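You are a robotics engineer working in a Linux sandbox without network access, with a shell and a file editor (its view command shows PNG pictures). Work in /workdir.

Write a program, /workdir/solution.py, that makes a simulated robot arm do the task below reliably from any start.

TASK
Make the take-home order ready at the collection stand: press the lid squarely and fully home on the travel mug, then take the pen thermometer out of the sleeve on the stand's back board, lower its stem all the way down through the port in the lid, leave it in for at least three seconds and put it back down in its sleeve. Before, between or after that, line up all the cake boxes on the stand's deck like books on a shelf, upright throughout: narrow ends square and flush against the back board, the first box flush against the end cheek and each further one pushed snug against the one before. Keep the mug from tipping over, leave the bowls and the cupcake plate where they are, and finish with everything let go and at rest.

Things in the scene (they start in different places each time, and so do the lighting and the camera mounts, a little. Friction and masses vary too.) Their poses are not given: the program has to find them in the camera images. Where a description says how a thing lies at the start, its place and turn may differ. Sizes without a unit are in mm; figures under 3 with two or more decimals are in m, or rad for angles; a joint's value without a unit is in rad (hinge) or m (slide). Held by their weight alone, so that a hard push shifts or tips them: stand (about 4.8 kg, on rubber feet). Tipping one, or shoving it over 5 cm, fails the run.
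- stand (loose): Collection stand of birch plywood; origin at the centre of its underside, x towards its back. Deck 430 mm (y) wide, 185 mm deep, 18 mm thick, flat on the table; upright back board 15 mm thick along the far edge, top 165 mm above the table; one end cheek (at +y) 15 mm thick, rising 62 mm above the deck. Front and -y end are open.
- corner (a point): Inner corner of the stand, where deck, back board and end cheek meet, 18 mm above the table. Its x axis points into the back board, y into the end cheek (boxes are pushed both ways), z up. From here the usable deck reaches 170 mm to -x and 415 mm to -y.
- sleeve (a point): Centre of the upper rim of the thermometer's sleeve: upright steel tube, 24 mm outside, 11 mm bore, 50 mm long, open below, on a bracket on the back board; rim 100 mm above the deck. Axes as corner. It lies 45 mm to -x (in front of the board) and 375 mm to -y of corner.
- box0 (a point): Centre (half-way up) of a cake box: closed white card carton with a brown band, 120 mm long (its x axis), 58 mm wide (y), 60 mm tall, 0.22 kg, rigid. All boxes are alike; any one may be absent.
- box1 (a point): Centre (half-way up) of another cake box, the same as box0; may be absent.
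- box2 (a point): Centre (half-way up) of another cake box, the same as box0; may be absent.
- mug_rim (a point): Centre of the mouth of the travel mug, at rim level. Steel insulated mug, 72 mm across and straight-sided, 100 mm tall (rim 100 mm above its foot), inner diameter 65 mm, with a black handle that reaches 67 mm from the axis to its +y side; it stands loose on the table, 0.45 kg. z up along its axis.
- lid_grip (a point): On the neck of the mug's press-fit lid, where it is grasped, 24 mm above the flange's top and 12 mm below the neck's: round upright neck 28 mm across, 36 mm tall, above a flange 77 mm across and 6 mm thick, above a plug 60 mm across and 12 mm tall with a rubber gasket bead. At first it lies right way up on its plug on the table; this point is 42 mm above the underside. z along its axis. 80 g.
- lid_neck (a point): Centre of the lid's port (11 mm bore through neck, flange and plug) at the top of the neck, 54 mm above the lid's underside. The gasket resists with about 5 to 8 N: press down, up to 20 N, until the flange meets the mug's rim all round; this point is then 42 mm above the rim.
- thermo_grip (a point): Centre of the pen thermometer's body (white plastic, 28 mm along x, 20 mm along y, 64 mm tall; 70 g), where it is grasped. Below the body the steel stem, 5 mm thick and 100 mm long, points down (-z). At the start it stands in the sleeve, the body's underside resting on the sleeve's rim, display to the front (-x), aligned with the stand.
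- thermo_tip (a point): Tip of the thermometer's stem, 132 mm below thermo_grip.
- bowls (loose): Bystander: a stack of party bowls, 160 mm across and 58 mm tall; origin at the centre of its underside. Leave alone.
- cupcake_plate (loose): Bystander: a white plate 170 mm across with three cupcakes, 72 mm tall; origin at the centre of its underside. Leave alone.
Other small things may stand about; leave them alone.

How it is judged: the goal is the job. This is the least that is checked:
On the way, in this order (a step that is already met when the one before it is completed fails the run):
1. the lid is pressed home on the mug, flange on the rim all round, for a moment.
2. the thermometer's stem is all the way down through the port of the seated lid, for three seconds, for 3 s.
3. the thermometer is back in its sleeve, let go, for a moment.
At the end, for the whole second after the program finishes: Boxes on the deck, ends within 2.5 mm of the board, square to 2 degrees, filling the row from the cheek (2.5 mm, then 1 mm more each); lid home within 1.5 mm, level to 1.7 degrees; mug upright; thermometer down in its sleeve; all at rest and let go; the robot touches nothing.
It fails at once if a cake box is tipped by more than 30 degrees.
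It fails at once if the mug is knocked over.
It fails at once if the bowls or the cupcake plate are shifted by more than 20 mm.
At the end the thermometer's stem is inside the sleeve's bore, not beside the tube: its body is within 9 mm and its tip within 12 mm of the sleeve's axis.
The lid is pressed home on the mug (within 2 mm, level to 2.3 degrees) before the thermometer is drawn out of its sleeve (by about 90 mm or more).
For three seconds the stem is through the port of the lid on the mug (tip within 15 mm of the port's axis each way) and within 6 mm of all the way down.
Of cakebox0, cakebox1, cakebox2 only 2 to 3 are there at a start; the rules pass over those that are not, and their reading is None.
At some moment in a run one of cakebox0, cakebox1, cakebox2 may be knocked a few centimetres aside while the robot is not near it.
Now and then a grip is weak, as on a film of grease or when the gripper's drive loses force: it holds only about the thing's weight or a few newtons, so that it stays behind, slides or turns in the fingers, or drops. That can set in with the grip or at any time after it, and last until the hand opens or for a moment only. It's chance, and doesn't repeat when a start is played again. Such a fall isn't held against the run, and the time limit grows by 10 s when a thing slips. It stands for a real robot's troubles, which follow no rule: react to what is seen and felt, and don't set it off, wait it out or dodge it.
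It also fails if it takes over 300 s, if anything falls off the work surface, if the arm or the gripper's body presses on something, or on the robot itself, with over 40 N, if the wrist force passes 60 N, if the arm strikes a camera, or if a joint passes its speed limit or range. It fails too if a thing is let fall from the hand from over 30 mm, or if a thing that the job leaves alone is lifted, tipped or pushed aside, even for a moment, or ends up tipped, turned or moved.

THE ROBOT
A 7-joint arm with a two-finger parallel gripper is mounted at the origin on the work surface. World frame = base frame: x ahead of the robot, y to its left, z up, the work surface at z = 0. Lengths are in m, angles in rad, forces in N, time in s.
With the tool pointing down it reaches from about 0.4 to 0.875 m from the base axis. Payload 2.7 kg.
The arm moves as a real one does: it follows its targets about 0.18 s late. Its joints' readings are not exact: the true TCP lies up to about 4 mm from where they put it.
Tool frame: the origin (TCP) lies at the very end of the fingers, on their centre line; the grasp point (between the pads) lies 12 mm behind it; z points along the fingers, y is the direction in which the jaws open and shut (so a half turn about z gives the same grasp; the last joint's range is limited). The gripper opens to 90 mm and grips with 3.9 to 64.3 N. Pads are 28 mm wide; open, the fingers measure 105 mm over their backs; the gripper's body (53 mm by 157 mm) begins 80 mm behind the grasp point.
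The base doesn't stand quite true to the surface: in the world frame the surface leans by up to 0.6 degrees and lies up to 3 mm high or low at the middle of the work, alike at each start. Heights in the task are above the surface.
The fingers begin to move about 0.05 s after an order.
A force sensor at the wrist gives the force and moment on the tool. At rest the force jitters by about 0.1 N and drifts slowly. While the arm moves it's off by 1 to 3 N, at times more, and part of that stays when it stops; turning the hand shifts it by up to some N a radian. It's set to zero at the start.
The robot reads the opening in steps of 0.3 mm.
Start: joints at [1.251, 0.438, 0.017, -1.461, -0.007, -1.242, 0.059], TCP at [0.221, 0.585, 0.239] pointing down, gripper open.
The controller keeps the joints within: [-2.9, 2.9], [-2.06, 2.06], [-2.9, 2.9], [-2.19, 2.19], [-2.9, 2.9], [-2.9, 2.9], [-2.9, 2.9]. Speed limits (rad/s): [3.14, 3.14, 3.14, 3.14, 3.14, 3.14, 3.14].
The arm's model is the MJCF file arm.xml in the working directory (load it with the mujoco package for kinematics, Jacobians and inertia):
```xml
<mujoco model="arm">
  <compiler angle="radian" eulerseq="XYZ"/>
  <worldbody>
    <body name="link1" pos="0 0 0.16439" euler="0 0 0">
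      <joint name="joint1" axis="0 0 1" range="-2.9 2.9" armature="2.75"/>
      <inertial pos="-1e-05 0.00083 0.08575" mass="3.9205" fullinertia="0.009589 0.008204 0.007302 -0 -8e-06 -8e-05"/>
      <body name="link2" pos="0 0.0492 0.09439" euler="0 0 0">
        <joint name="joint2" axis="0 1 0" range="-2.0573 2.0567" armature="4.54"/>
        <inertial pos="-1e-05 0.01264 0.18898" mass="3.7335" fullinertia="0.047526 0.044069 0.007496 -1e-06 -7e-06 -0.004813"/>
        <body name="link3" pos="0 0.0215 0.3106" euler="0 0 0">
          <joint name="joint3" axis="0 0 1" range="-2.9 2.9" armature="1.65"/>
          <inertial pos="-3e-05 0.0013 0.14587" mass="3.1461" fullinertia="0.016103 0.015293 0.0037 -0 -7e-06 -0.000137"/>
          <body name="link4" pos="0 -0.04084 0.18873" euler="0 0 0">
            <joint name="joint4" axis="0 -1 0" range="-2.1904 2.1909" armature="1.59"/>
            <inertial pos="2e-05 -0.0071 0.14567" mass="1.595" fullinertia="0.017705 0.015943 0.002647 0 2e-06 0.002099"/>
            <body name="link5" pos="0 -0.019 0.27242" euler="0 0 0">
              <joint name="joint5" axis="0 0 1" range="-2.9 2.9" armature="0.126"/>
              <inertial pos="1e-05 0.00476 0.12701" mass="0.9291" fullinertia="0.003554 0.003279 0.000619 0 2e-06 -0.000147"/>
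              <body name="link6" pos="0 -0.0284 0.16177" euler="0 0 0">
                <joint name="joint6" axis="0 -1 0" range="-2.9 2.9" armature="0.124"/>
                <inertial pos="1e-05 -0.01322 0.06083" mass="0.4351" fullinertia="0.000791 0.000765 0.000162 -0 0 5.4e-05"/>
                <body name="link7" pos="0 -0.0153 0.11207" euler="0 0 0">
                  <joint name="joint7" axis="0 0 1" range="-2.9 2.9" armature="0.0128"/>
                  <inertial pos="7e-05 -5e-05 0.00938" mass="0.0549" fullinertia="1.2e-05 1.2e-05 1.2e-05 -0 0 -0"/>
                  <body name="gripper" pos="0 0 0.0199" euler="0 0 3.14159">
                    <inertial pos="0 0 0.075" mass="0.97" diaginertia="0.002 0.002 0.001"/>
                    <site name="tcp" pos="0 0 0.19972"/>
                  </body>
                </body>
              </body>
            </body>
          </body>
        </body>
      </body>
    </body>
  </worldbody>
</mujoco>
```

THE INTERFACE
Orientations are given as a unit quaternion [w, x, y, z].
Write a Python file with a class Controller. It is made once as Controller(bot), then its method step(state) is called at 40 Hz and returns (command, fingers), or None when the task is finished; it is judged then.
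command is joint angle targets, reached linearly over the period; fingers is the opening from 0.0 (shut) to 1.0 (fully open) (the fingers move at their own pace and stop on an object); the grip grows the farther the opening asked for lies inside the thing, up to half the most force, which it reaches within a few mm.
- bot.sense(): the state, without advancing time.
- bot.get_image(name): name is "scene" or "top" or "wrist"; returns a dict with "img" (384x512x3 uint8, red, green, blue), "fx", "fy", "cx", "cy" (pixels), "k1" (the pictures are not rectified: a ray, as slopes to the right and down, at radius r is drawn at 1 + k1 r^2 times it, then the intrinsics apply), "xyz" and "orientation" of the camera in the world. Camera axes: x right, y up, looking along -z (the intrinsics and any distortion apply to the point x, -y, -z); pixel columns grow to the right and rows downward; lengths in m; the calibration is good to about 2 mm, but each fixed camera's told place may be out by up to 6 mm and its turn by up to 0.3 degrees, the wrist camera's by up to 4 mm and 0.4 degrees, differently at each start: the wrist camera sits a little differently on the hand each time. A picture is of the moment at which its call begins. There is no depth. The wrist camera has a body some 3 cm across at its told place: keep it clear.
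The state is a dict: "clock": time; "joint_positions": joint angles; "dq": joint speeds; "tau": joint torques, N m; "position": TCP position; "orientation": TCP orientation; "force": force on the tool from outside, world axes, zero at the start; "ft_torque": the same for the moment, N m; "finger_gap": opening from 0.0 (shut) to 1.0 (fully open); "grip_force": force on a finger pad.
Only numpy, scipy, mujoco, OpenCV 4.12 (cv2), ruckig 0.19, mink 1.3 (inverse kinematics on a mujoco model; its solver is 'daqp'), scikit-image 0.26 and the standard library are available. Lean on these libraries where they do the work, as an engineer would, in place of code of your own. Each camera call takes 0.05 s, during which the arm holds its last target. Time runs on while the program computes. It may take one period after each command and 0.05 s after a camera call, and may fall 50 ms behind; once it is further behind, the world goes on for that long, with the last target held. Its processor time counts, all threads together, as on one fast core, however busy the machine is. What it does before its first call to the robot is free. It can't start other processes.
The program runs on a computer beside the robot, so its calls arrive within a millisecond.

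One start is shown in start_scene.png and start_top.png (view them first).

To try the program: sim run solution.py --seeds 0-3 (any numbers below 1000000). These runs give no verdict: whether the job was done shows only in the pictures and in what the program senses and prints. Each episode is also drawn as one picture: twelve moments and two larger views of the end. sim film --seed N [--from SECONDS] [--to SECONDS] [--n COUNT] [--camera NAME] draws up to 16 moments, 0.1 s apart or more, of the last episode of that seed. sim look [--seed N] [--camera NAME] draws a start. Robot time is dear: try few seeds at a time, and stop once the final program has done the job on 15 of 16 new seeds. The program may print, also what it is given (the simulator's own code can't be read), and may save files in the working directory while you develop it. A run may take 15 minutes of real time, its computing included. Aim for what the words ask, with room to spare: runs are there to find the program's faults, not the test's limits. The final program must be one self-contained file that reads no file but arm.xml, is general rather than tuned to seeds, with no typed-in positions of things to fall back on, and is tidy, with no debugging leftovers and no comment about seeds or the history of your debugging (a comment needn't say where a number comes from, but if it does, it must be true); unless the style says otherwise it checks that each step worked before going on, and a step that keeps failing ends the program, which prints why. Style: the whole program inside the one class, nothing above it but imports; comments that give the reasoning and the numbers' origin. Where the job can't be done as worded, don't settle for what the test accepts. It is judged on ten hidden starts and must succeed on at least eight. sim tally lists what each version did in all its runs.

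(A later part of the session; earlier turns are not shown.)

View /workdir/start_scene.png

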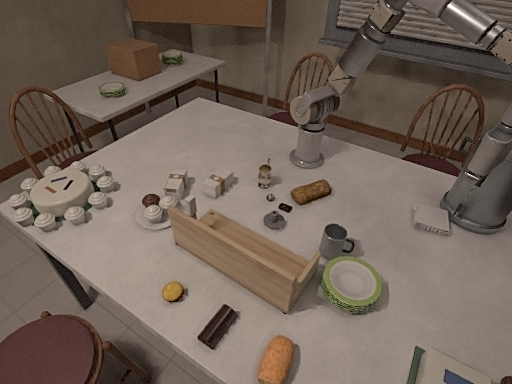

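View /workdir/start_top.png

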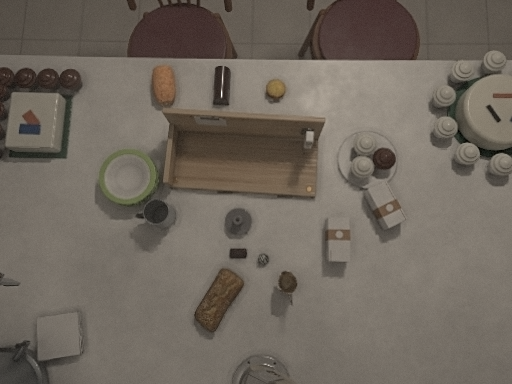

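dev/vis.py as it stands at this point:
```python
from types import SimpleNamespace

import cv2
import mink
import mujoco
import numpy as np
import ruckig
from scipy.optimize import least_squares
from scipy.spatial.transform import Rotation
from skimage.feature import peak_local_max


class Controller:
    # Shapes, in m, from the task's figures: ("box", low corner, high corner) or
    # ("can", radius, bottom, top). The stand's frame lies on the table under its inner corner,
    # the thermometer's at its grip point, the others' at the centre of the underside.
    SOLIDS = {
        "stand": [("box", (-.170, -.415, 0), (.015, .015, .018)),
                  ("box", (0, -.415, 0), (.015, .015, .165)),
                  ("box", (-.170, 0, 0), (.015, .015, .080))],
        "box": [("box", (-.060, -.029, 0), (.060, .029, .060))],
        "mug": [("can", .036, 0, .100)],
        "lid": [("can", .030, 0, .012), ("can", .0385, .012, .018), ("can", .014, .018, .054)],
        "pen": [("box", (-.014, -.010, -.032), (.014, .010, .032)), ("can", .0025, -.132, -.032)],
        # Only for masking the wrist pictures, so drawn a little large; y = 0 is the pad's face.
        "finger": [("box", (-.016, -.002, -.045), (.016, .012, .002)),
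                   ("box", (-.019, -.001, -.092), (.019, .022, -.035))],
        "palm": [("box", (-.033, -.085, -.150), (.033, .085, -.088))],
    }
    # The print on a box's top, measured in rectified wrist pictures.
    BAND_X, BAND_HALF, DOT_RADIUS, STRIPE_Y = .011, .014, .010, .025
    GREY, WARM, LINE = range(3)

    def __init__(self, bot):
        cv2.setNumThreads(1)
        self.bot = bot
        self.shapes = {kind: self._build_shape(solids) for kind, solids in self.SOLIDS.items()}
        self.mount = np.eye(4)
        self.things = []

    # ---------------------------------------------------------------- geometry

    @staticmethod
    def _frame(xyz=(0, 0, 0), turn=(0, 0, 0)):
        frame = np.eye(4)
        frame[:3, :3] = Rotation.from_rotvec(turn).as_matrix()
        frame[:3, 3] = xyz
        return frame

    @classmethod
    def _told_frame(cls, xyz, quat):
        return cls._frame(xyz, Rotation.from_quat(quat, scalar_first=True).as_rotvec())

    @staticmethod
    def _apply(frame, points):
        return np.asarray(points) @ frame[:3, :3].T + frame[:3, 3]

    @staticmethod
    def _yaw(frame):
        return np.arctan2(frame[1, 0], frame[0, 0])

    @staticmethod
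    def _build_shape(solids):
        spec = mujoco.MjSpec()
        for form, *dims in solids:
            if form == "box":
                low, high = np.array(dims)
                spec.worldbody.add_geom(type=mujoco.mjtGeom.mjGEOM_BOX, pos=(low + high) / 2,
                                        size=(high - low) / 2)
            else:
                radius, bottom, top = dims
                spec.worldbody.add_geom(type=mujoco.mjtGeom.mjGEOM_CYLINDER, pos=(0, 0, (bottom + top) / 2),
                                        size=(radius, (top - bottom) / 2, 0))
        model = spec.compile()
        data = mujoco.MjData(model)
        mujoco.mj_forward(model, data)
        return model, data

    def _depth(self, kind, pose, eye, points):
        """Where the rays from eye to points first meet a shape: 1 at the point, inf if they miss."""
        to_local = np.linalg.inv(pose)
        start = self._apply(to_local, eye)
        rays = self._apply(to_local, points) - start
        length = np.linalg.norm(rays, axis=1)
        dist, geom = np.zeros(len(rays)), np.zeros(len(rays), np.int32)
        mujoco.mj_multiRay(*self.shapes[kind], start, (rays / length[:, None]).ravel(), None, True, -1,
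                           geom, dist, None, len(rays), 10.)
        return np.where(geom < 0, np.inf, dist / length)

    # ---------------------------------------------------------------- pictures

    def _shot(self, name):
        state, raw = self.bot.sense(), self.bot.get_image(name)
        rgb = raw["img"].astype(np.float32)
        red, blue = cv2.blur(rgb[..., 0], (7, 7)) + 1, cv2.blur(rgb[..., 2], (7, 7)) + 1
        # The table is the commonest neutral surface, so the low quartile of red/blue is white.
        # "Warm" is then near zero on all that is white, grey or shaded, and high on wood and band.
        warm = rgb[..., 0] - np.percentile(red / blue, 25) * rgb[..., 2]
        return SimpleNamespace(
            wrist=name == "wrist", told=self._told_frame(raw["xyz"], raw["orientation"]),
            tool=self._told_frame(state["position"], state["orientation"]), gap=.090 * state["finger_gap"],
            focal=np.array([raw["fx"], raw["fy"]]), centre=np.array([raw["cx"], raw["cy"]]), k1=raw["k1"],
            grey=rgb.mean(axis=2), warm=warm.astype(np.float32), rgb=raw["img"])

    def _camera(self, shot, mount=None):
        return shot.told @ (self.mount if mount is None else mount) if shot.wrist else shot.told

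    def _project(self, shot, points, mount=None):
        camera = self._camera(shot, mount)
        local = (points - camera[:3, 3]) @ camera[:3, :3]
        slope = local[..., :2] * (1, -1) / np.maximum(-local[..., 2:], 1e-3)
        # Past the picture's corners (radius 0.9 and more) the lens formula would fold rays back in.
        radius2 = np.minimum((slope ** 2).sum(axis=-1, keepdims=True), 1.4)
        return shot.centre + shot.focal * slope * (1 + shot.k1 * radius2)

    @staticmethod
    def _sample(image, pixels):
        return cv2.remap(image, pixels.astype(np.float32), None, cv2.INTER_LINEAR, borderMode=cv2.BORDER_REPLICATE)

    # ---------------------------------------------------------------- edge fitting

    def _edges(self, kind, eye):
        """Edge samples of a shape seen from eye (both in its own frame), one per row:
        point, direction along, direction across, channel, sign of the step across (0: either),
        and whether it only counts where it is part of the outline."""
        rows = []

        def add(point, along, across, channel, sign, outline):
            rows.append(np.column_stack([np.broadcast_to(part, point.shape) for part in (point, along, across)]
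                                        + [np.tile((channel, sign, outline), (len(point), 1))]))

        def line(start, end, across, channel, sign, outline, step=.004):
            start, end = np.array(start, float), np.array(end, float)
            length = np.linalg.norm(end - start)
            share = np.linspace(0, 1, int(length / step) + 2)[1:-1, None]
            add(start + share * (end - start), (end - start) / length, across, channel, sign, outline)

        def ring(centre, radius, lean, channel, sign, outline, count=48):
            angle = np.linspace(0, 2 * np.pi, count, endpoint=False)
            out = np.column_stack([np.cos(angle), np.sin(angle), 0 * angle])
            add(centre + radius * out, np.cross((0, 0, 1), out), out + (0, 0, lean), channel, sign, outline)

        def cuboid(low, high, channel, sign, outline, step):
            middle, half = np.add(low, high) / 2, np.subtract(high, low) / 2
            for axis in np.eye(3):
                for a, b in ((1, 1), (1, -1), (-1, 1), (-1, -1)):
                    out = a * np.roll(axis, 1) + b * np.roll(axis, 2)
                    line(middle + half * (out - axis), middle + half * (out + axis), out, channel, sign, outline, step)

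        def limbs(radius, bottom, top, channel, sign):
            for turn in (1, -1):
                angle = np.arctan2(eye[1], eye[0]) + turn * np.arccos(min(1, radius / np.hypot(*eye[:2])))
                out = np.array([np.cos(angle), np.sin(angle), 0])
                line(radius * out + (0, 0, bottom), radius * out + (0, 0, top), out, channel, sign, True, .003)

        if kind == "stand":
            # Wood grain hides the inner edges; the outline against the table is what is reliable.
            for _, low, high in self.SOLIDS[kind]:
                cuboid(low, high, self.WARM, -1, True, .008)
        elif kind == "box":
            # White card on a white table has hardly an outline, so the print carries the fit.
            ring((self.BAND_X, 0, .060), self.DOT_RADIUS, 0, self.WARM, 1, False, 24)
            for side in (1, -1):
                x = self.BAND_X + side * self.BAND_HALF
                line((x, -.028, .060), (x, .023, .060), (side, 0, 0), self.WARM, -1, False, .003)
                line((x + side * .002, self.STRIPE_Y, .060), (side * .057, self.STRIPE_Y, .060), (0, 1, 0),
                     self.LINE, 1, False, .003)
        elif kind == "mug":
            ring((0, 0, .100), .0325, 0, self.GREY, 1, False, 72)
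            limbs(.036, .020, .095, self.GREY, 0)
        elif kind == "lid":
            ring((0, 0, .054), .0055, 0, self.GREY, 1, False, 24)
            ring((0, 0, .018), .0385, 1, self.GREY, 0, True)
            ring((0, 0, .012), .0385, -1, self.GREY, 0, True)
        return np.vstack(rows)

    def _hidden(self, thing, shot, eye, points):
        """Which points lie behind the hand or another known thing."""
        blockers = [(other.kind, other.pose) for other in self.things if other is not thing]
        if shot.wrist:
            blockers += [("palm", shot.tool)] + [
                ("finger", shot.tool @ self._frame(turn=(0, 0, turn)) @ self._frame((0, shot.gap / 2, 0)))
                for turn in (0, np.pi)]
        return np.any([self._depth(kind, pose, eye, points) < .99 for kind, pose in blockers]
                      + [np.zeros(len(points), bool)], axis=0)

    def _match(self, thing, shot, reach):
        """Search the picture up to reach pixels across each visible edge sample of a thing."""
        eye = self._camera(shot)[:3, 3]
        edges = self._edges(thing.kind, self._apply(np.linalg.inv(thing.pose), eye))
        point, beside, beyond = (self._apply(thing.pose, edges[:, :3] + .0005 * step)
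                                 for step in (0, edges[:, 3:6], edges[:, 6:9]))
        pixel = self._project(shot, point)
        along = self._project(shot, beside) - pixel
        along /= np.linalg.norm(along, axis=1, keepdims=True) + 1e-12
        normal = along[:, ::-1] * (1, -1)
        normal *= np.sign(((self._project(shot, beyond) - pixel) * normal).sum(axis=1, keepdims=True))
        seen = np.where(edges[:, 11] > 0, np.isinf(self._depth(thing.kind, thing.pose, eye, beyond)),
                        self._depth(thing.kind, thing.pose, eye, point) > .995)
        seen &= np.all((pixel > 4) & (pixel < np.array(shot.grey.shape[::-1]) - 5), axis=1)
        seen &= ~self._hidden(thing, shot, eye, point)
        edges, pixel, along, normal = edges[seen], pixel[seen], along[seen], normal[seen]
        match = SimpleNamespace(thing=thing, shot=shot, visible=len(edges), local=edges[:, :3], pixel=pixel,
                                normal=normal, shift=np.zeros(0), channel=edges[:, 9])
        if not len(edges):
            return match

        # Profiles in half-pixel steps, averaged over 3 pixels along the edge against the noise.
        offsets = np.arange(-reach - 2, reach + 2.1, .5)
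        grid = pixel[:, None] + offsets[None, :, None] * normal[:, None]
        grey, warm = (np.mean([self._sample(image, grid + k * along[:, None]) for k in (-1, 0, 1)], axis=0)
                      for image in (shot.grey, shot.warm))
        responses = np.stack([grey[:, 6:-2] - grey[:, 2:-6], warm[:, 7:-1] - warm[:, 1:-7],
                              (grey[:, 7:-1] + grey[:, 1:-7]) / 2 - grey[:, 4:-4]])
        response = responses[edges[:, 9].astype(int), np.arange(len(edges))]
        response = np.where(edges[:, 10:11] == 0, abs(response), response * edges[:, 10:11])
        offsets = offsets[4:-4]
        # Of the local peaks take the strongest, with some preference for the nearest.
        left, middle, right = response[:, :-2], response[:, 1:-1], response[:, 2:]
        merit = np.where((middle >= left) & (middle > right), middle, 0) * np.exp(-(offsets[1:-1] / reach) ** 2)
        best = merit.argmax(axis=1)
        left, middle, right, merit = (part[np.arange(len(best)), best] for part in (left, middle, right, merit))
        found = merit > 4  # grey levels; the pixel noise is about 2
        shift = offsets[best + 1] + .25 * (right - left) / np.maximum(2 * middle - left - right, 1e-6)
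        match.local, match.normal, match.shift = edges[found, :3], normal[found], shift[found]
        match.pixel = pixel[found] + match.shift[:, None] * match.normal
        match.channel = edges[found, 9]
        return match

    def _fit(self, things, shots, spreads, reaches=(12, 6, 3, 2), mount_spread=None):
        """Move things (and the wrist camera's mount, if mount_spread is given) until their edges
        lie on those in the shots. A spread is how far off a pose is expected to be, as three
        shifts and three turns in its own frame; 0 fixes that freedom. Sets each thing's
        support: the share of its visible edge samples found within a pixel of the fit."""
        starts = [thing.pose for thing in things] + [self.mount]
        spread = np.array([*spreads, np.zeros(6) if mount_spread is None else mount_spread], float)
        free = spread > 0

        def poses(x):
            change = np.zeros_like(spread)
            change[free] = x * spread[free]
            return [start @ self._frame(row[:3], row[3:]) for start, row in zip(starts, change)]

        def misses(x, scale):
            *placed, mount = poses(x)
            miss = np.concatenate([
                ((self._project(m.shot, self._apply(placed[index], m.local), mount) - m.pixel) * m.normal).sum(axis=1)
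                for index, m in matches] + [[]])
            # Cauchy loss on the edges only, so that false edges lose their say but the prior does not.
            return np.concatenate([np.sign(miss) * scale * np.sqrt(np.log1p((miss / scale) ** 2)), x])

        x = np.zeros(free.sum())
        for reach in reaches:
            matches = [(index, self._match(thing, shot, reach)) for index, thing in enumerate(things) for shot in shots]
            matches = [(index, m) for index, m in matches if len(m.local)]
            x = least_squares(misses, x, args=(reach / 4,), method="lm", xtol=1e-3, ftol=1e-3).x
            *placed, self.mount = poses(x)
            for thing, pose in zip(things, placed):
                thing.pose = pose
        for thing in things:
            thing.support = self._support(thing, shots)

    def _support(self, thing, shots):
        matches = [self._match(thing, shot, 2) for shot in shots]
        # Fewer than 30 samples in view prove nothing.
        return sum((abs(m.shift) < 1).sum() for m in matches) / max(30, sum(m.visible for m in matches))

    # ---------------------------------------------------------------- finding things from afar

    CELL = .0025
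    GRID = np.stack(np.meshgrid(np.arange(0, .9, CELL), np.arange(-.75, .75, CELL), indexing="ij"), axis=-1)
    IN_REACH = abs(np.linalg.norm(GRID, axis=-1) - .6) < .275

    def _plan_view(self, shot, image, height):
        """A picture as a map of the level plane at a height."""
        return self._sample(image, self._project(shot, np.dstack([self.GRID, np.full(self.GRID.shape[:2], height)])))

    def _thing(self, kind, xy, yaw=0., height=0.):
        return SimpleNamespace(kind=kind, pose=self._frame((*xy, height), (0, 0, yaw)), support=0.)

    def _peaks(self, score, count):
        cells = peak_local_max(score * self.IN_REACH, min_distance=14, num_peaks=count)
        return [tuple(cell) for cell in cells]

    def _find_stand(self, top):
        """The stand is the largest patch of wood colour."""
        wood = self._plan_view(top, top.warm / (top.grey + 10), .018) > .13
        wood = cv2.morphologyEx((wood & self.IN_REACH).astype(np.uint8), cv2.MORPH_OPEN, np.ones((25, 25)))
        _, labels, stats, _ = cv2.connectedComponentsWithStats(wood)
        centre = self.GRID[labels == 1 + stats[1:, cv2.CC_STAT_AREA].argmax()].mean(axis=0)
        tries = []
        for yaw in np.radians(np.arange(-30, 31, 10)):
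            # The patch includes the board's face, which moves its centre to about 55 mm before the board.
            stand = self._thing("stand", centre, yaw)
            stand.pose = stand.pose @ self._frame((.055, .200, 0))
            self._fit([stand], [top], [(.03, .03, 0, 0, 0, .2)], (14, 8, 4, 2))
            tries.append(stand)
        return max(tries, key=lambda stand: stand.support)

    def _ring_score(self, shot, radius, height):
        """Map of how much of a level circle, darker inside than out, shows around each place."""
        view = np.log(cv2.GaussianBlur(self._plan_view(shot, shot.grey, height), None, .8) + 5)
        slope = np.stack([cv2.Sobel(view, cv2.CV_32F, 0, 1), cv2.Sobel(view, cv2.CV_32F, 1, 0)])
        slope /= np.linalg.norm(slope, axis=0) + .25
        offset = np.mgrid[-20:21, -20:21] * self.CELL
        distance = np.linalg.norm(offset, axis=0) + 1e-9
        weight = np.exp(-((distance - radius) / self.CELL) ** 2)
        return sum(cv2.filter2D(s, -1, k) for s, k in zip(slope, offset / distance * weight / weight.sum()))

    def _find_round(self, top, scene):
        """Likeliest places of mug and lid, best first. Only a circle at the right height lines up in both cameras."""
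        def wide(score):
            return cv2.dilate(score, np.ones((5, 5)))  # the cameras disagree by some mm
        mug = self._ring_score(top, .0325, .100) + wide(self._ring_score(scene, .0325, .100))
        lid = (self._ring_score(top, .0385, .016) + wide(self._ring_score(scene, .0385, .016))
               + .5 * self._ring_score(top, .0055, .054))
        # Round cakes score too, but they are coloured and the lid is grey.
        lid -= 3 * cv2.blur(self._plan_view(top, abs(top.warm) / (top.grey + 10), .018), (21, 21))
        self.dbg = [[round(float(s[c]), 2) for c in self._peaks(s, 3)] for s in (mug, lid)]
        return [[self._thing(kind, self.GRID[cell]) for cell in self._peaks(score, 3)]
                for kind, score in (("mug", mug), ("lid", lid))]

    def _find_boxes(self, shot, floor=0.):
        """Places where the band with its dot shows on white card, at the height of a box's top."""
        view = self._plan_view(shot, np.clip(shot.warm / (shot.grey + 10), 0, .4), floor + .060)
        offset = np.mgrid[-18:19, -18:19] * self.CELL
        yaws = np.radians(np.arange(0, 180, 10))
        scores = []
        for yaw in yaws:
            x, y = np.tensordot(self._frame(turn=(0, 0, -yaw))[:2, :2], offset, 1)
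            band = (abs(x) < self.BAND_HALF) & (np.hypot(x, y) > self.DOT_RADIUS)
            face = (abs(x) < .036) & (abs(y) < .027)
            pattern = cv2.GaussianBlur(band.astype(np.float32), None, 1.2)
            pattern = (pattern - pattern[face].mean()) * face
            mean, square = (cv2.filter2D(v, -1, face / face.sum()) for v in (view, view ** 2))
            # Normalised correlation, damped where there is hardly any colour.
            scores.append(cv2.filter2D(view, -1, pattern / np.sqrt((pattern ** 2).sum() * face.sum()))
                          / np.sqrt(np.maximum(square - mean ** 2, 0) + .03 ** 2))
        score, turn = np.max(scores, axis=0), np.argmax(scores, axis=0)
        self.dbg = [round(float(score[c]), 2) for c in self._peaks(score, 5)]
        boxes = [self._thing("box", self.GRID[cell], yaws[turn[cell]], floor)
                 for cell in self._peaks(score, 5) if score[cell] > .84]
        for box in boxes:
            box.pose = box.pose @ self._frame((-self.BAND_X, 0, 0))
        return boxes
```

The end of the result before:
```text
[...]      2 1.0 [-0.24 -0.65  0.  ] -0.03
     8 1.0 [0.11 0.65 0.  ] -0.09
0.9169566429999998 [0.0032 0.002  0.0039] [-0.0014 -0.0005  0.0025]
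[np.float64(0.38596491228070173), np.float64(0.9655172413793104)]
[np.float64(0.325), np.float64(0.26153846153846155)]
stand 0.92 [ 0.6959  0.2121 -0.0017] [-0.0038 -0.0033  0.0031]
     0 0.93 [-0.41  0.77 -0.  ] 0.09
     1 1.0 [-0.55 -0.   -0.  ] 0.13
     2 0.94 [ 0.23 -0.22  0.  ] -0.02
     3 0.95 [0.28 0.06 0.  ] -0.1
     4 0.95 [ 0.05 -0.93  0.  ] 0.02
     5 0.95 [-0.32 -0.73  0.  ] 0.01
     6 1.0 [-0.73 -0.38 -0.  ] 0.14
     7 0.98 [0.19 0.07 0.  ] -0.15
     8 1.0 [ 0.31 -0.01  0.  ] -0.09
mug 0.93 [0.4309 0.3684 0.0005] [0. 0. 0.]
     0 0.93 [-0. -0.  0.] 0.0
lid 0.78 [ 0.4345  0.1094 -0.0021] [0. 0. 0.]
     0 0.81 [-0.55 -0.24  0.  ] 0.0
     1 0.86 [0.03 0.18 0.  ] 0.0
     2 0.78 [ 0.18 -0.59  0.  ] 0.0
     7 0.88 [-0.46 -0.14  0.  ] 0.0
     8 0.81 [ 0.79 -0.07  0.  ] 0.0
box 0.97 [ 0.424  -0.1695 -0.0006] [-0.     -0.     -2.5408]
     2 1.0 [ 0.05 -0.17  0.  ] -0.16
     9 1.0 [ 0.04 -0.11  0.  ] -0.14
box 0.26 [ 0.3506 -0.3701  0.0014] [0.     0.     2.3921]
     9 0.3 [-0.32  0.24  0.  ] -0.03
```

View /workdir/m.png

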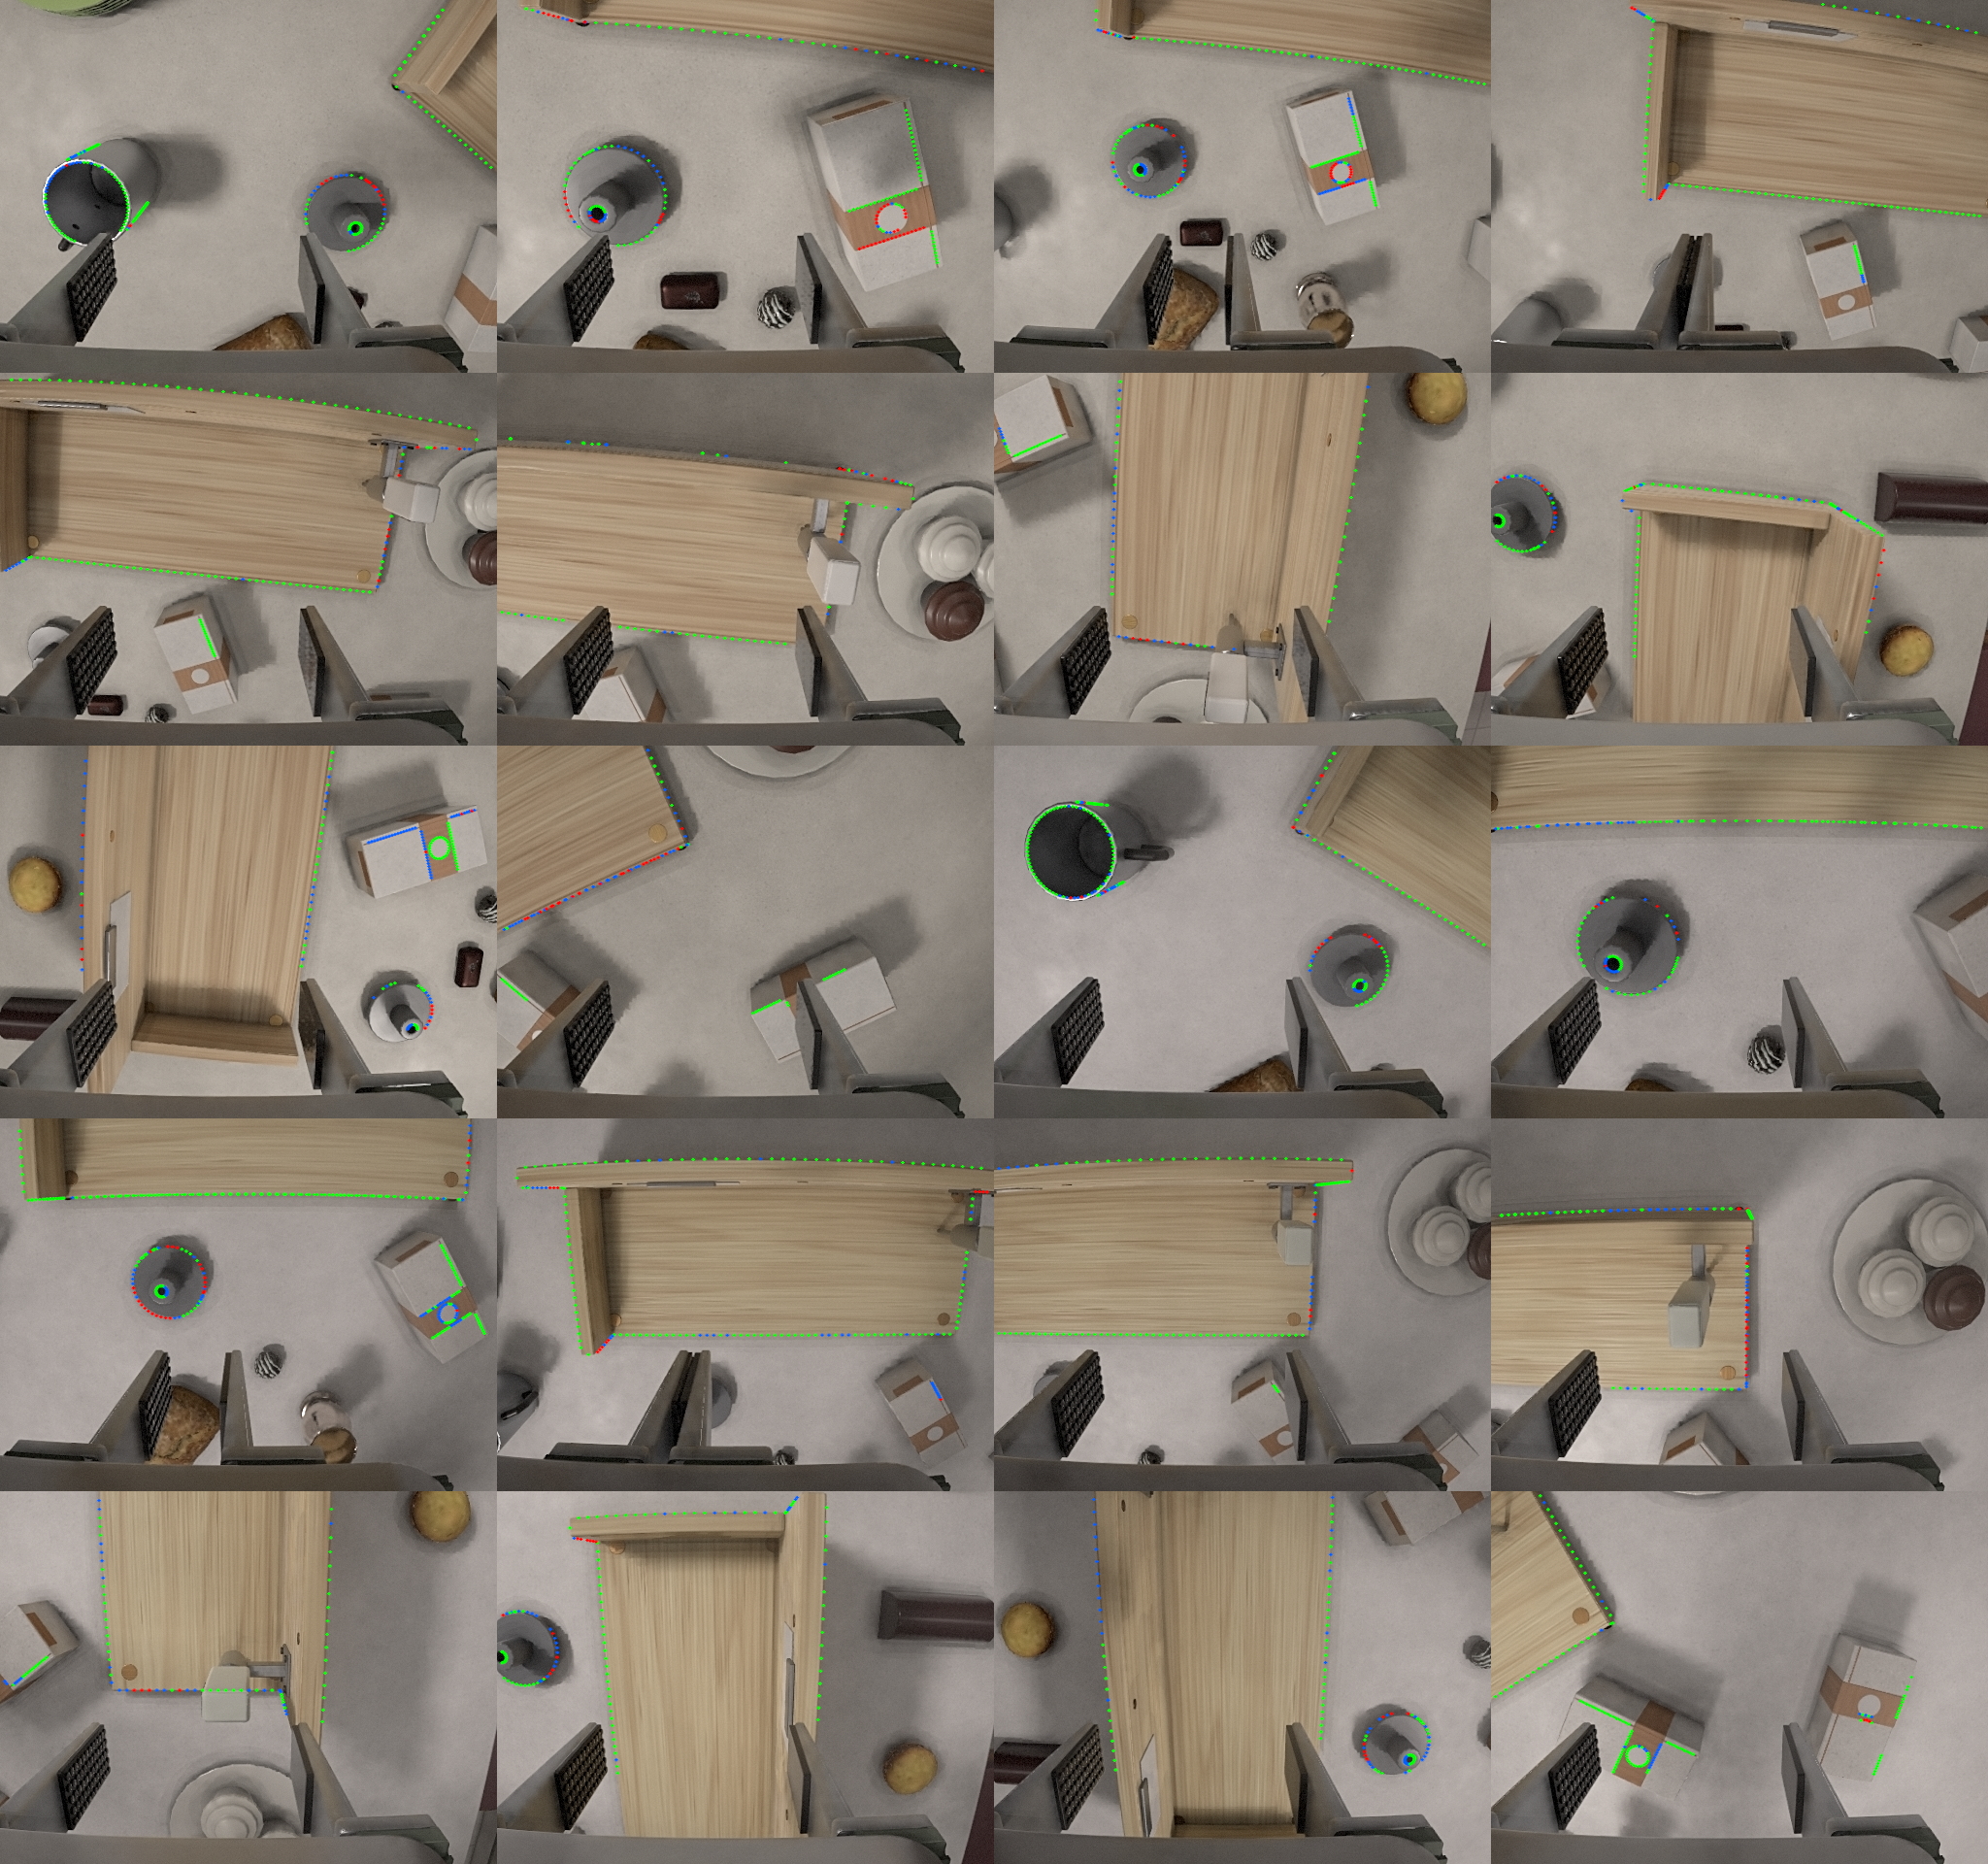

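```bash
cd /workdir/dev; python - <<'E'
s=open('vis.py').read()
s=s.replace('''        "palm": [("box", (-.033, -.085, -.150), (.033, .085, -.088))],\n''','')
s=s.replace('''[("box", (-.016, -.002, -.045), (.016, .012, .002)),
                   ("box", (-.019, -.001, -.092), (.019, .022, -.035))]''','''[("box", (-.0155, -.001, -.050), (.0155, .011, .0015)),
                   ("box", (-.0155, .001, -.092), (.0155, .014, -.035))]''')
s=s.replace('''blockers += [("palm", shot.tool)] + [
                ("finger", shot.tool @ self._frame(turn=(0, 0, turn)) @ self._frame((0, shot.gap / 2, 0)))
                for turn in (0, np.pi)]''','''blockers += [("finger", shot.tool @ self._frame(turn=(0, 0, turn)) @ self._frame((0, shot.gap / 2, 0)))
                         for turn in (0, np.pi)]''')
s=s.replace('''        seen &= np.all((pixel > 4) & (pixel < np.array(shot.grey.shape[::-1]) - 5), axis=1)''',
'''        # The gripper's body fills the wrist picture from about row 335 down.
        seen &= np.all((pixel > 4) & (pixel < (507, 328 if shot.wrist else 379)), axis=1)''')
a=s.index("    def __init__"); b=s.index("    # ---------------------------------------------------------------- geometry")
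s=s[:a]+'''    PERIOD = .025
    DECK = .018
    SLEEVE = np.array([-.045, -.375, .118])
    DOWN = np.diag([1., -1., -1., 1.])
    TRAVEL = .21

    def __init__(self, bot):
        cv2.setNumThreads(1)
        self.bot = bot
        self.shapes = {kind: self._build_shape(solids) for kind, solids in self.SOLIDS.items()}
        model = mujoco.MjModel.from_xml_path("arm.xml")
        self.arm = mink.Configuration(model)
        self.reach_task = mink.FrameTask("tcp", "site", position_cost=1., orientation_cost=.3)
        # The spare freedom keeps the elbow in the arm's upright plane (joints 3 and 5 at zero).
        self.posture_task = mink.PostureTask(model, cost=[0, 0, .003, 0, .003, 0, 0])
        self.posture_task.set_target(np.zeros(7))
        self.limits = [mink.ConfigurationLimit(model, min_distance_from_limits=.015),
                       mink.VelocityLimit(model, {f"joint{n}": 2.4 for n in range(1, 8)})]
        self.mount = np.eye(4)
        self.things = []
        self.held = None
        self.opening = .090
        self.job = self._job()

    def step(self, state):
        self.state = state
        try:
            next(self.job)
        except StopIteration:
            return None
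        return self.arm.q, self.opening / .090

'''+s[b:]
a=s.index("    CELL = "); b=s.index("    def _thing")
s=s[:a]+'''    CELL = .0025

    def _grid(self, centre=(.45, 0), half=(.45, .75)):
        return np.stack(np.meshgrid(*(np.arange(c - h, c + h, self.CELL) for c, h in zip(centre, half)),
                                    indexing="ij"), axis=-1)

    @staticmethod
    def _in_reach(grid):
        return abs(np.linalg.norm(grid, axis=-1) - .6) < .275

    def _plan_view(self, shot, image, grid, height):
        """A picture as a map of the level plane at a height."""
        return self._sample(image, self._project(shot, np.dstack([grid, np.full(grid.shape[:2], height)])))

'''+s[b:]
s=s.replace("def _peaks(self, score, count)","def _peaks(self, score, grid, count)").replace("score * self.IN_REACH","score * self._in_reach(grid)")
s=s.replace("""        wood = self._plan_view(top, top.warm / (top.grey + 10), .018)""","""        grid = self._grid()
        wood = self._plan_view(top, top.warm / (top.grey + 10), grid, self.DECK)""").replace("self.IN_REACH","self._in_reach(grid)").replace("self.GRID","grid")
s=s.replace("shot.grey, height), None","shot.grey, self._grid(), height), None")
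s=s.replace("        def wide(score):","        grid = self._grid()\n\n        def wide(score):").replace("(top.grey + 10), .018), (21","(top.grey + 10), grid, .018), (21")
s=s.replace("        self.dbg = [[round(float(s[c]), 2) for c in self._peaks(s, 3)] for s in (mug, lid)]\n","").replace("        self.dbg = [round(float(score[c]), 2) for c in self._peaks(score, 5)]\n","")
s=s.replace("self._peaks(score, 3)","self._peaks(score, grid, 3)").replace("self._peaks(score, 5)","self._peaks(score, grid, 5)")
s=s.replace("def _find_boxes(self, shot, floor=0.)","def _find_boxes(self, shot, grid, floor=0.)").replace("0, .4), floor + .060)","0, .4), grid, floor + .060)")
s+='''
    # ---------------------------------------------------------------- moving

    def _tool(self):
        return self._told_frame(self.state["position"], self.state["orientation"])

    def _hand(self, xyz, yaw, pitch=0., roll=0.):
        """Tool pose pointing down onto the table, with the camera's side towards yaw."""
        turn = Rotation.from_rotvec(self.lean) * Rotation.from_euler("ZYX", (yaw, pitch, roll))
        return self._frame(xyz, turn.as_rotvec()) @ self.DOWN

    def _coordinates(self, pose):
        """Position, yaw, pitch and roll, with yaw counted from the arm's own bearing, as joint 7 sees it."""
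        yaw, pitch, roll = Rotation.from_matrix((pose @ self.DOWN)[:3, :3]).as_euler("ZYX")
        bearing = np.arctan2(pose[1, 3], pose[0, 3])
        return np.array([*pose[:3, 3], bearing + self._wrap(yaw - bearing), pitch, roll])

    @staticmethod
    def _wrap(angle, period=2 * np.pi):
        return (angle + period / 2) % period - period / 2

    def _command(self, pose):
        """One control period towards a tool pose."""
        self.goal = pose
        self.reach_task.set_target(mink.SE3.from_matrix(pose))
        for _ in range(3):
            speed = mink.solve_ik(self.arm, [self.reach_task, self.posture_task], self.PERIOD / 3, "daqp",
                                  damping=1e-5, limits=self.limits)
            self.arm.integrate_inplace(speed, self.PERIOD / 3)
        yield

    def _wait(self, seconds):
        for _ in range(round(seconds / self.PERIOD)):
            yield from self._command(self.goal)

    def _path(self, pose, speed):
        """Smooth straight path from the last commanded pose, one pose a period."""
        plan, path = ruckig.InputParameter(6), ruckig.Trajectory(6)
        plan.current_position, plan.target_position = self._coordinates(self.goal), self._coordinates(pose)
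        plan.max_velocity = [speed] * 3 + [1.6, .8, .8]
        plan.max_acceleration = [1.] * 3 + [4., 2., 2.]
        plan.max_jerk = [8.] * 3 + [30., 15., 15.]
        plan.synchronization = ruckig.Synchronization.Phase
        ruckig.Ruckig(6).calculate(plan, path)
        for time in np.arange(0, path.duration, self.PERIOD) + self.PERIOD:
            at = path.at_time(min(time, path.duration))[0]
            yield self._frame(at[:3], Rotation.from_euler("ZYX", at[3:]).as_rotvec()) @ self.DOWN

    def _move(self, pose, speed=.4, rest=.4):
        for waypoint in self._path(pose, speed):
            yield from self._command(waypoint)
        yield from self._wait(rest)

    def _shifted(self, shift):
        return self._frame(shift) @ self.goal

    def _rise(self, height, speed=.3, rest=.1):
        if self.goal[2, 3] < height:
            yield from self._move(self._shifted(self.up * (height - self.goal[2, 3])), speed, rest)

    def _tare(self):
        readings = []
        for _ in range(4):
            yield from self._command(self.goal)
            readings.append(self.state["force"])
        self.zero = np.mean(readings, axis=0)

    def _feel(self, shift, speed, limit):
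        """Move by shift until the resistance passes limit; returns whether it did."""
        way = shift / np.linalg.norm(shift)
        end = self._shifted(shift)
        recent = [0., 0.]
        for waypoint in [*self._path(end, speed)] + [end] * 12:
            yield from self._command(waypoint)
            recent = [recent[1], (self.zero - self.state["force"]) @ way]
            if min(recent) > limit:
                # The arm runs behind its target: take that lead back, or the force goes on rising.
                lead = (self.goal[:3, 3] - self.state["position"]) @ way
                yield from self._command(self._shifted(-way * lead))
                return True
        return False

    def _fingers(self, opening):
        self.opening = opening
        gaps = []
        while len(gaps) < 8 or np.ptp(gaps[-4:]) > .005 and len(gaps) < 100:
            yield from self._command(self.goal)
            gaps.append(self.state["finger_gap"])

    def _look(self, point, yaw, height, pitch=0., roll=0., ahead=.025):
        """Wrist picture of a point from height above it; ahead keeps it clear of the fingers in the picture."""
        yield from self._move(self._hand(point, yaw, pitch, roll) @ self._frame((-ahead, 0, -height)))
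        return self._shot("wrist")

    # ---------------------------------------------------------------- the job

    def _survey(self):
        top, scene = self._shot("top"), self._shot("scene")
        self.stand = self._find_stand(top)
        mugs, lids = self._find_round(top, scene)
        self.boxes = self._find_boxes(top, self._grid())
        self.mug, self.lid = mugs[0], lids[0]
        self.things = [self.stand, self.mug, self.lid]
        shots = []
        place = self.mug.pose[:3, 3]
        bearing = np.arctan2(place[1], place[0])
        shots.append((yield from self._look(place + (0, 0, .1), bearing + .6, .11)))
        shots.append((yield from self._look(place + (0, 0, .1), bearing - .6, .11)))
        yaw = self._yaw(self.stand.pose)
        shots.append((yield from self._look(self._apply(self.stand.pose, (-.10, -.08, 0)), yaw, .27)))
        shots.append((yield from self._look(self._apply(self.stand.pose, (-.08, -.33, 0)), yaw, .25)))
        place = self.lid.pose[:3, 3] + (0, 0, .05)
        for turn, pitch, roll in ((-1.5, 0, -.3), (1.5, 0, .3), (0, .35, 0), (0,0,.35), (0,0,-.35), (0, 0, 0)):
            shots.append((yield from self._look(place, turn, .13, pitch, roll)))
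        upright = (.008, .008, .003, 0, 0, 0)
        self._fit(self.things, shots, [(.008, .008, .003, .01, .01, .02), upright, upright], (20, 12, 6, 3, 2),
                  (.003,) * 3 + (.005,) * 3)
        self.up = self.stand.pose[:3, 2]
        self.lean = np.cross((0, 0, 1), self.up)
        print(self.mount[:3, 3], [(t.kind, t.pose[:3, 3], t.support) for t in self.things], self.lean)

    def _job(self):
        self.arm.update(self.state["joint_positions"])
        self.goal, self.lean, self.up = self._tool(), np.zeros(3), np.array([0, 0, 1.])
        yield from self._survey()
        # lid
        lid, mug = self.lid, self.mug
        yaw = .4
        self.opening = .05
        shot = yield from self._look(self._apply(lid.pose, (0, 0, .054)), yaw, .04, ahead=0)
        self._fit([lid], [shot], [(.003, .003, 0, 0, 0, 0)], (6, 3, 2))
        yield from self._move(self._hand(self._apply(lid.pose, (0, 0, .026)), yaw), .1)
        yield from self._fingers(0)
        self._shot("wrist")
        hold = np.linalg.inv(self._tool()) @ lid.pose
        yield from self._rise(.16, rest=.4)
        self._shot("wrist")
        seat = self._frame(self._apply(mug.pose, (0, 0, .088)) - self._apply(self.goal, hold[:3, 3])) @ self.goal
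        yield from self._move(self._frame(self.up * .04) @ seat)
        self._shot("wrist")
        yield from self._move(self._frame(self.up * .016) @ seat)
        self._shot("wrist")
        yield from self._tare()
        hit = yield from self._feel(-self.up * .022, .006, 14)
        yield from self._wait(.5)
        print("lid", hit, self.state["position"] - seat[:3, 3], self.state["force"] - self.zero)
        self._shot("wrist")
        yield from self._fingers(.06)
        yield from self._rise(.2)
        for turn in (.6, -.6):
            shot = yield from self._look(self._apply(mug.pose, (0, 0, .142)), yaw + turn, .06)
        lid.pose = mug.pose @ self._frame((0, 0, .088))
        self._fit([lid], [shot], [(.003, .003, 0, 0, 0, 0)], (6, 3, 2))
        print(lid.pose[:3, 3] - mug.pose[:3, 3], lid.support)
        # pen
        yaw = self._yaw(self.stand.pose)
        grip = self._apply(self.stand.pose, self.SLEEVE + (0, 0, .032))
        yield from self._rise(.24)
        yield from self._look(grip, yaw, .10)
        self.opening = .045
        yield from self._move(self._hand(grip + self.up * .045, yaw))
        self._shot("wrist")
        yield from self._move(self._hand(grip - self.up * .018, yaw), .1)
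        self._shot("wrist")
        yield from self._fingers(0)
        self._shot("wrist")
        yield from self._rise(.27, .15, .4)
        self._shot("wrist")
        yield from self._move(self._hand(self._apply(self.stand.pose, (-.08, -.25, .27)), yaw))
        self._shot("wrist")
        port = self._apply(lid.pose, (0, 0, .054))
        yield from self._move(self._hand(port + self.up * .134, yaw))
        self._shot("wrist")
        yield from self._move(self._hand(port + self.up * .119, yaw))
        self._shot("wrist")
        yield from self._tare()
        hit = yield from self._feel(-self.up * .02, .01, 3)
        print("pen", hit)
        if not hit:
            yield from self._move(self._hand(port + self.up * .02, yaw), .06)
            yield from self._tare()
            hit = yield from self._feel(-self.up * .012, .008, 3)
            print("pen", hit, self.state["position"] - port)
            yield from self._wait(1)
        self._shot("wrist")
        yield from self._rise(.28, .15, .4)
        yield from self._move(self._hand(grip + self.up * .11, yaw))
        self._shot("wrist")
        yield from self._move(self._hand(grip + self.up * .088, yaw))
        self._shot("wrist")
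        yield from self._tare()
        hit = yield from self._feel(-self.up * .02, .01, 3)
        print("sleeve", hit)
        if not hit:
            yield from self._move(self._hand(grip - self.up * .012, yaw), .06)
            yield from self._tare()
            hit = yield from self._feel(-self.up * .012, .008, 3)
            print("sleeve", hit, self.state["position"] - grip)
            yield from self._fingers(.045)
            yield from self._rise(.24)
        # box
        box = self.boxes[0]
        yaw = self._wrap(self._yaw(box.pose), np.pi)
        self.opening = .072
        shot = yield from self._look(box.pose[:3, 3] + (0, 0, .06), yaw, .14, ahead=.04)
        found = self._find_boxes(shot, self._grid(box.pose[:2, 3], (.12, .12)))
        box = min(found, key=lambda b: np.linalg.norm(b.pose - box.pose))
        both = [box, SimpleNamespace(kind="box", pose=box.pose @ self._frame((2 * self.BAND_X, 0, 0), (0, 0, np.pi)))]
        for b in both:
            self._fit([b], [shot], [(.004, .004, 0, 0, 0, .1)], (8, 4, 2))
        print([b.support for b in both])
        box = max(both, key=lambda b: b.support)
        yaw = yaw + self._wrap(self._yaw(box.pose) - yaw, np.pi)
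        yield from self._move(self._hand(self._apply(box.pose, (0, 0, .075)), yaw))
        self._shot("wrist")
        yield from self._move(self._hand(self._apply(box.pose, (0, 0, .027)), yaw), .1)
        yield from self._fingers(0)
        self._shot("wrist")
        yield from self._rise(.115, rest=.4)
        self._shot("wrist")
        yaw = self._yaw(self.stand.pose)
        yield from self._move(self._hand(self._apply(self.stand.pose, (-.15, -.043, .115)), yaw))
        yield from self._move(self._hand(self._apply(self.stand.pose, (-.12, -.043, .052)), yaw))
        yield from self._move(self._hand(self._apply(self.stand.pose, (-.066, -.043, .050)), yaw))
        self._shot("wrist")
        yield from self._tare()
        local = lambda: self._apply(np.linalg.inv(self.stand.pose), self.state["position"])
        print("board", (yield from self._feel(self.stand.pose[:3, 0] * .012, .008, 4)), local())
        yield from self._move(self._shifted(self.stand.pose[:3, 0] * -.0005))
        yield from self._tare()
        print("deck", (yield from self._feel(self.up * -.012, .008, 4)), local())
        yield from self._fingers(.063)
        yield from self._rise(.1)
        yield from self._fingers(0)
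        yield from self._move(self._hand(self._apply(self.stand.pose, (-.06, -.088, .10)), yaw, roll=.08))
        yield from self._move(self._hand(self._apply(self.stand.pose, (-.06, -.088, .03)), yaw, roll=.08))
        yield from self._tare()
        print("cheek", (yield from self._feel(self.stand.pose[:3, 1] * .03, .01, 8)), local())
        yield from self._wait(.5)
        yield from self._move(self._shifted(self.stand.pose[:3, 1] * -.008))
        yield from self._rise(.2)
        self.opening = .09
        yield from self._look(self._apply(self.stand.pose, (-.08, -.09, .078)), yaw, .13)
'''
open('vis.py','w').write(s)
E
cat > wrap.py <<'E'
import sys
src=open(sys.argv[1]).read()
src+='''

import pickle as _pk
np.set_printoptions(precision=4,suppress=True,linewidth=170,legacy='1.25')
_Base=Controller
class _Bot:
    def __init__(s,b): s.b=b; s.shots=[]
    def sense(s): return s.b.sense()
    def get_image(s,n):
        st=s.b.sense(); d=s.b.get_image(n); s.shots.append((n,st,d,[(t.kind,t.pose.copy()) for t in s.c.things],s.c.mount.copy())); return d
class Controller(_Base):
    def __init__(s,bot):
        b=_Bot(bot); b.c=s; super().__init__(b); s.LOG=[]
    def step(s,st):
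        r=None
        try:
            r=super().step(st)
            s.LOG.append(np.r_[st['clock'],s.goal[:3,3],st['position'],st['force'],st['finger_gap']*90,st['grip_force'],s.opening*1000,s.arm.q])
            return r
        finally:
            if r is None:
                h=int(abs(s.bot.shots[0][2]['xyz'][0]*1e7))%100000
                print('log',h); _pk.dump((s.bot.shots,np.array(s.LOG)),open(f'data/run_{h}.pkl','wb'))
'''
open('/workdir/dev/w.py','w').write(src)
E
cd ..; python dev/wrap.py dev/vis.py; time sim run dev/w.py --seeds 0-1
```

```text
seed 0: ran (88.35 s, 1.1 s of it while the program computed)
  peaks (forces smoothed over 0.04 s; joint_speed as a share of its limit): {'wrist_N': 16.35, 'joint_speed': 0.67}
  printed:
    [0.0003 0.0043 0.0005] [('stand', array([ 0.7364,  0.1211, -0.0022]), 0.7931873479318735), ('mug', array([ 0.3658,  0.3366, -0.0055]), 0.8091603053435115), ('lid', array([ 0.4381,  0.1271, -0.0068]), 0.76)] [-0.0012 -0.0075  0.    ]
    lid True [ 0.0002  0.001  -0.0015] [-3.5267 -0.6649 16.3545]
    [0.0009 0.0007 0.088 ] 0.8977272727272727
    pen False
    pen True [-0.0003  0.0004  0.0165]
    sleeve False
    sleeve True [ 0.0002 -0.0001 -0.0179]
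    [0.8235294117647058, 0.6941176470588235]
    board True [-0.061  -0.0429  0.0496]
    deck True [-0.061  -0.043   0.0493]
    cheek True [-0.06   -0.0638  0.0301]
    log 19636
seed 1: ran (87.88 s, 1.12 s of it while the program computed)
  peaks (forces smoothed over 0.04 s; joint_speed as a share of its limit): {'wrist_N': 15.54, 'joint_speed': 0.63}
  printed:
    [0.0037 0.0036 0.0005] [('stand', array([ 0.6961,  0.2123, -0.0029]), 0.8690476190476191), ('mug', array([ 0.4301,  0.3693, -0.0042]), 0.7777777777777778), ('lid', array([ 0.4341,  0.109 , -0.0072]), 0.7256778309409888)] [-0.0038 -0.0071  0.    ]
    lid True [ 0.0009  0.0002 -0.0033] [-3.5565 -1.2052 16.2039]
    [ 0.0019 -0.0002  0.088 ] 0.8666666666666667
    pen False
    pen True [-0.0002  0.0003  0.0158]
    sleeve False
    sleeve True [ 0.0001 -0.0004 -0.0179]
    [0.6823529411764706, 0.8705882352941177]
    board True [-0.0627 -0.0428  0.0496]
    deck True [-0.0627 -0.0428  0.0489]
    cheek True [-0.0601 -0.0638  0.0301]
    log 43702
seed 0 drawn, picture: /workdir/pics/film_30_0.png
seed 1 drawn, picture: /workdir/pics/film_30_1.png
2 run

real	2m42.349s
user	0m0.041s
sys	0m0.012s
```

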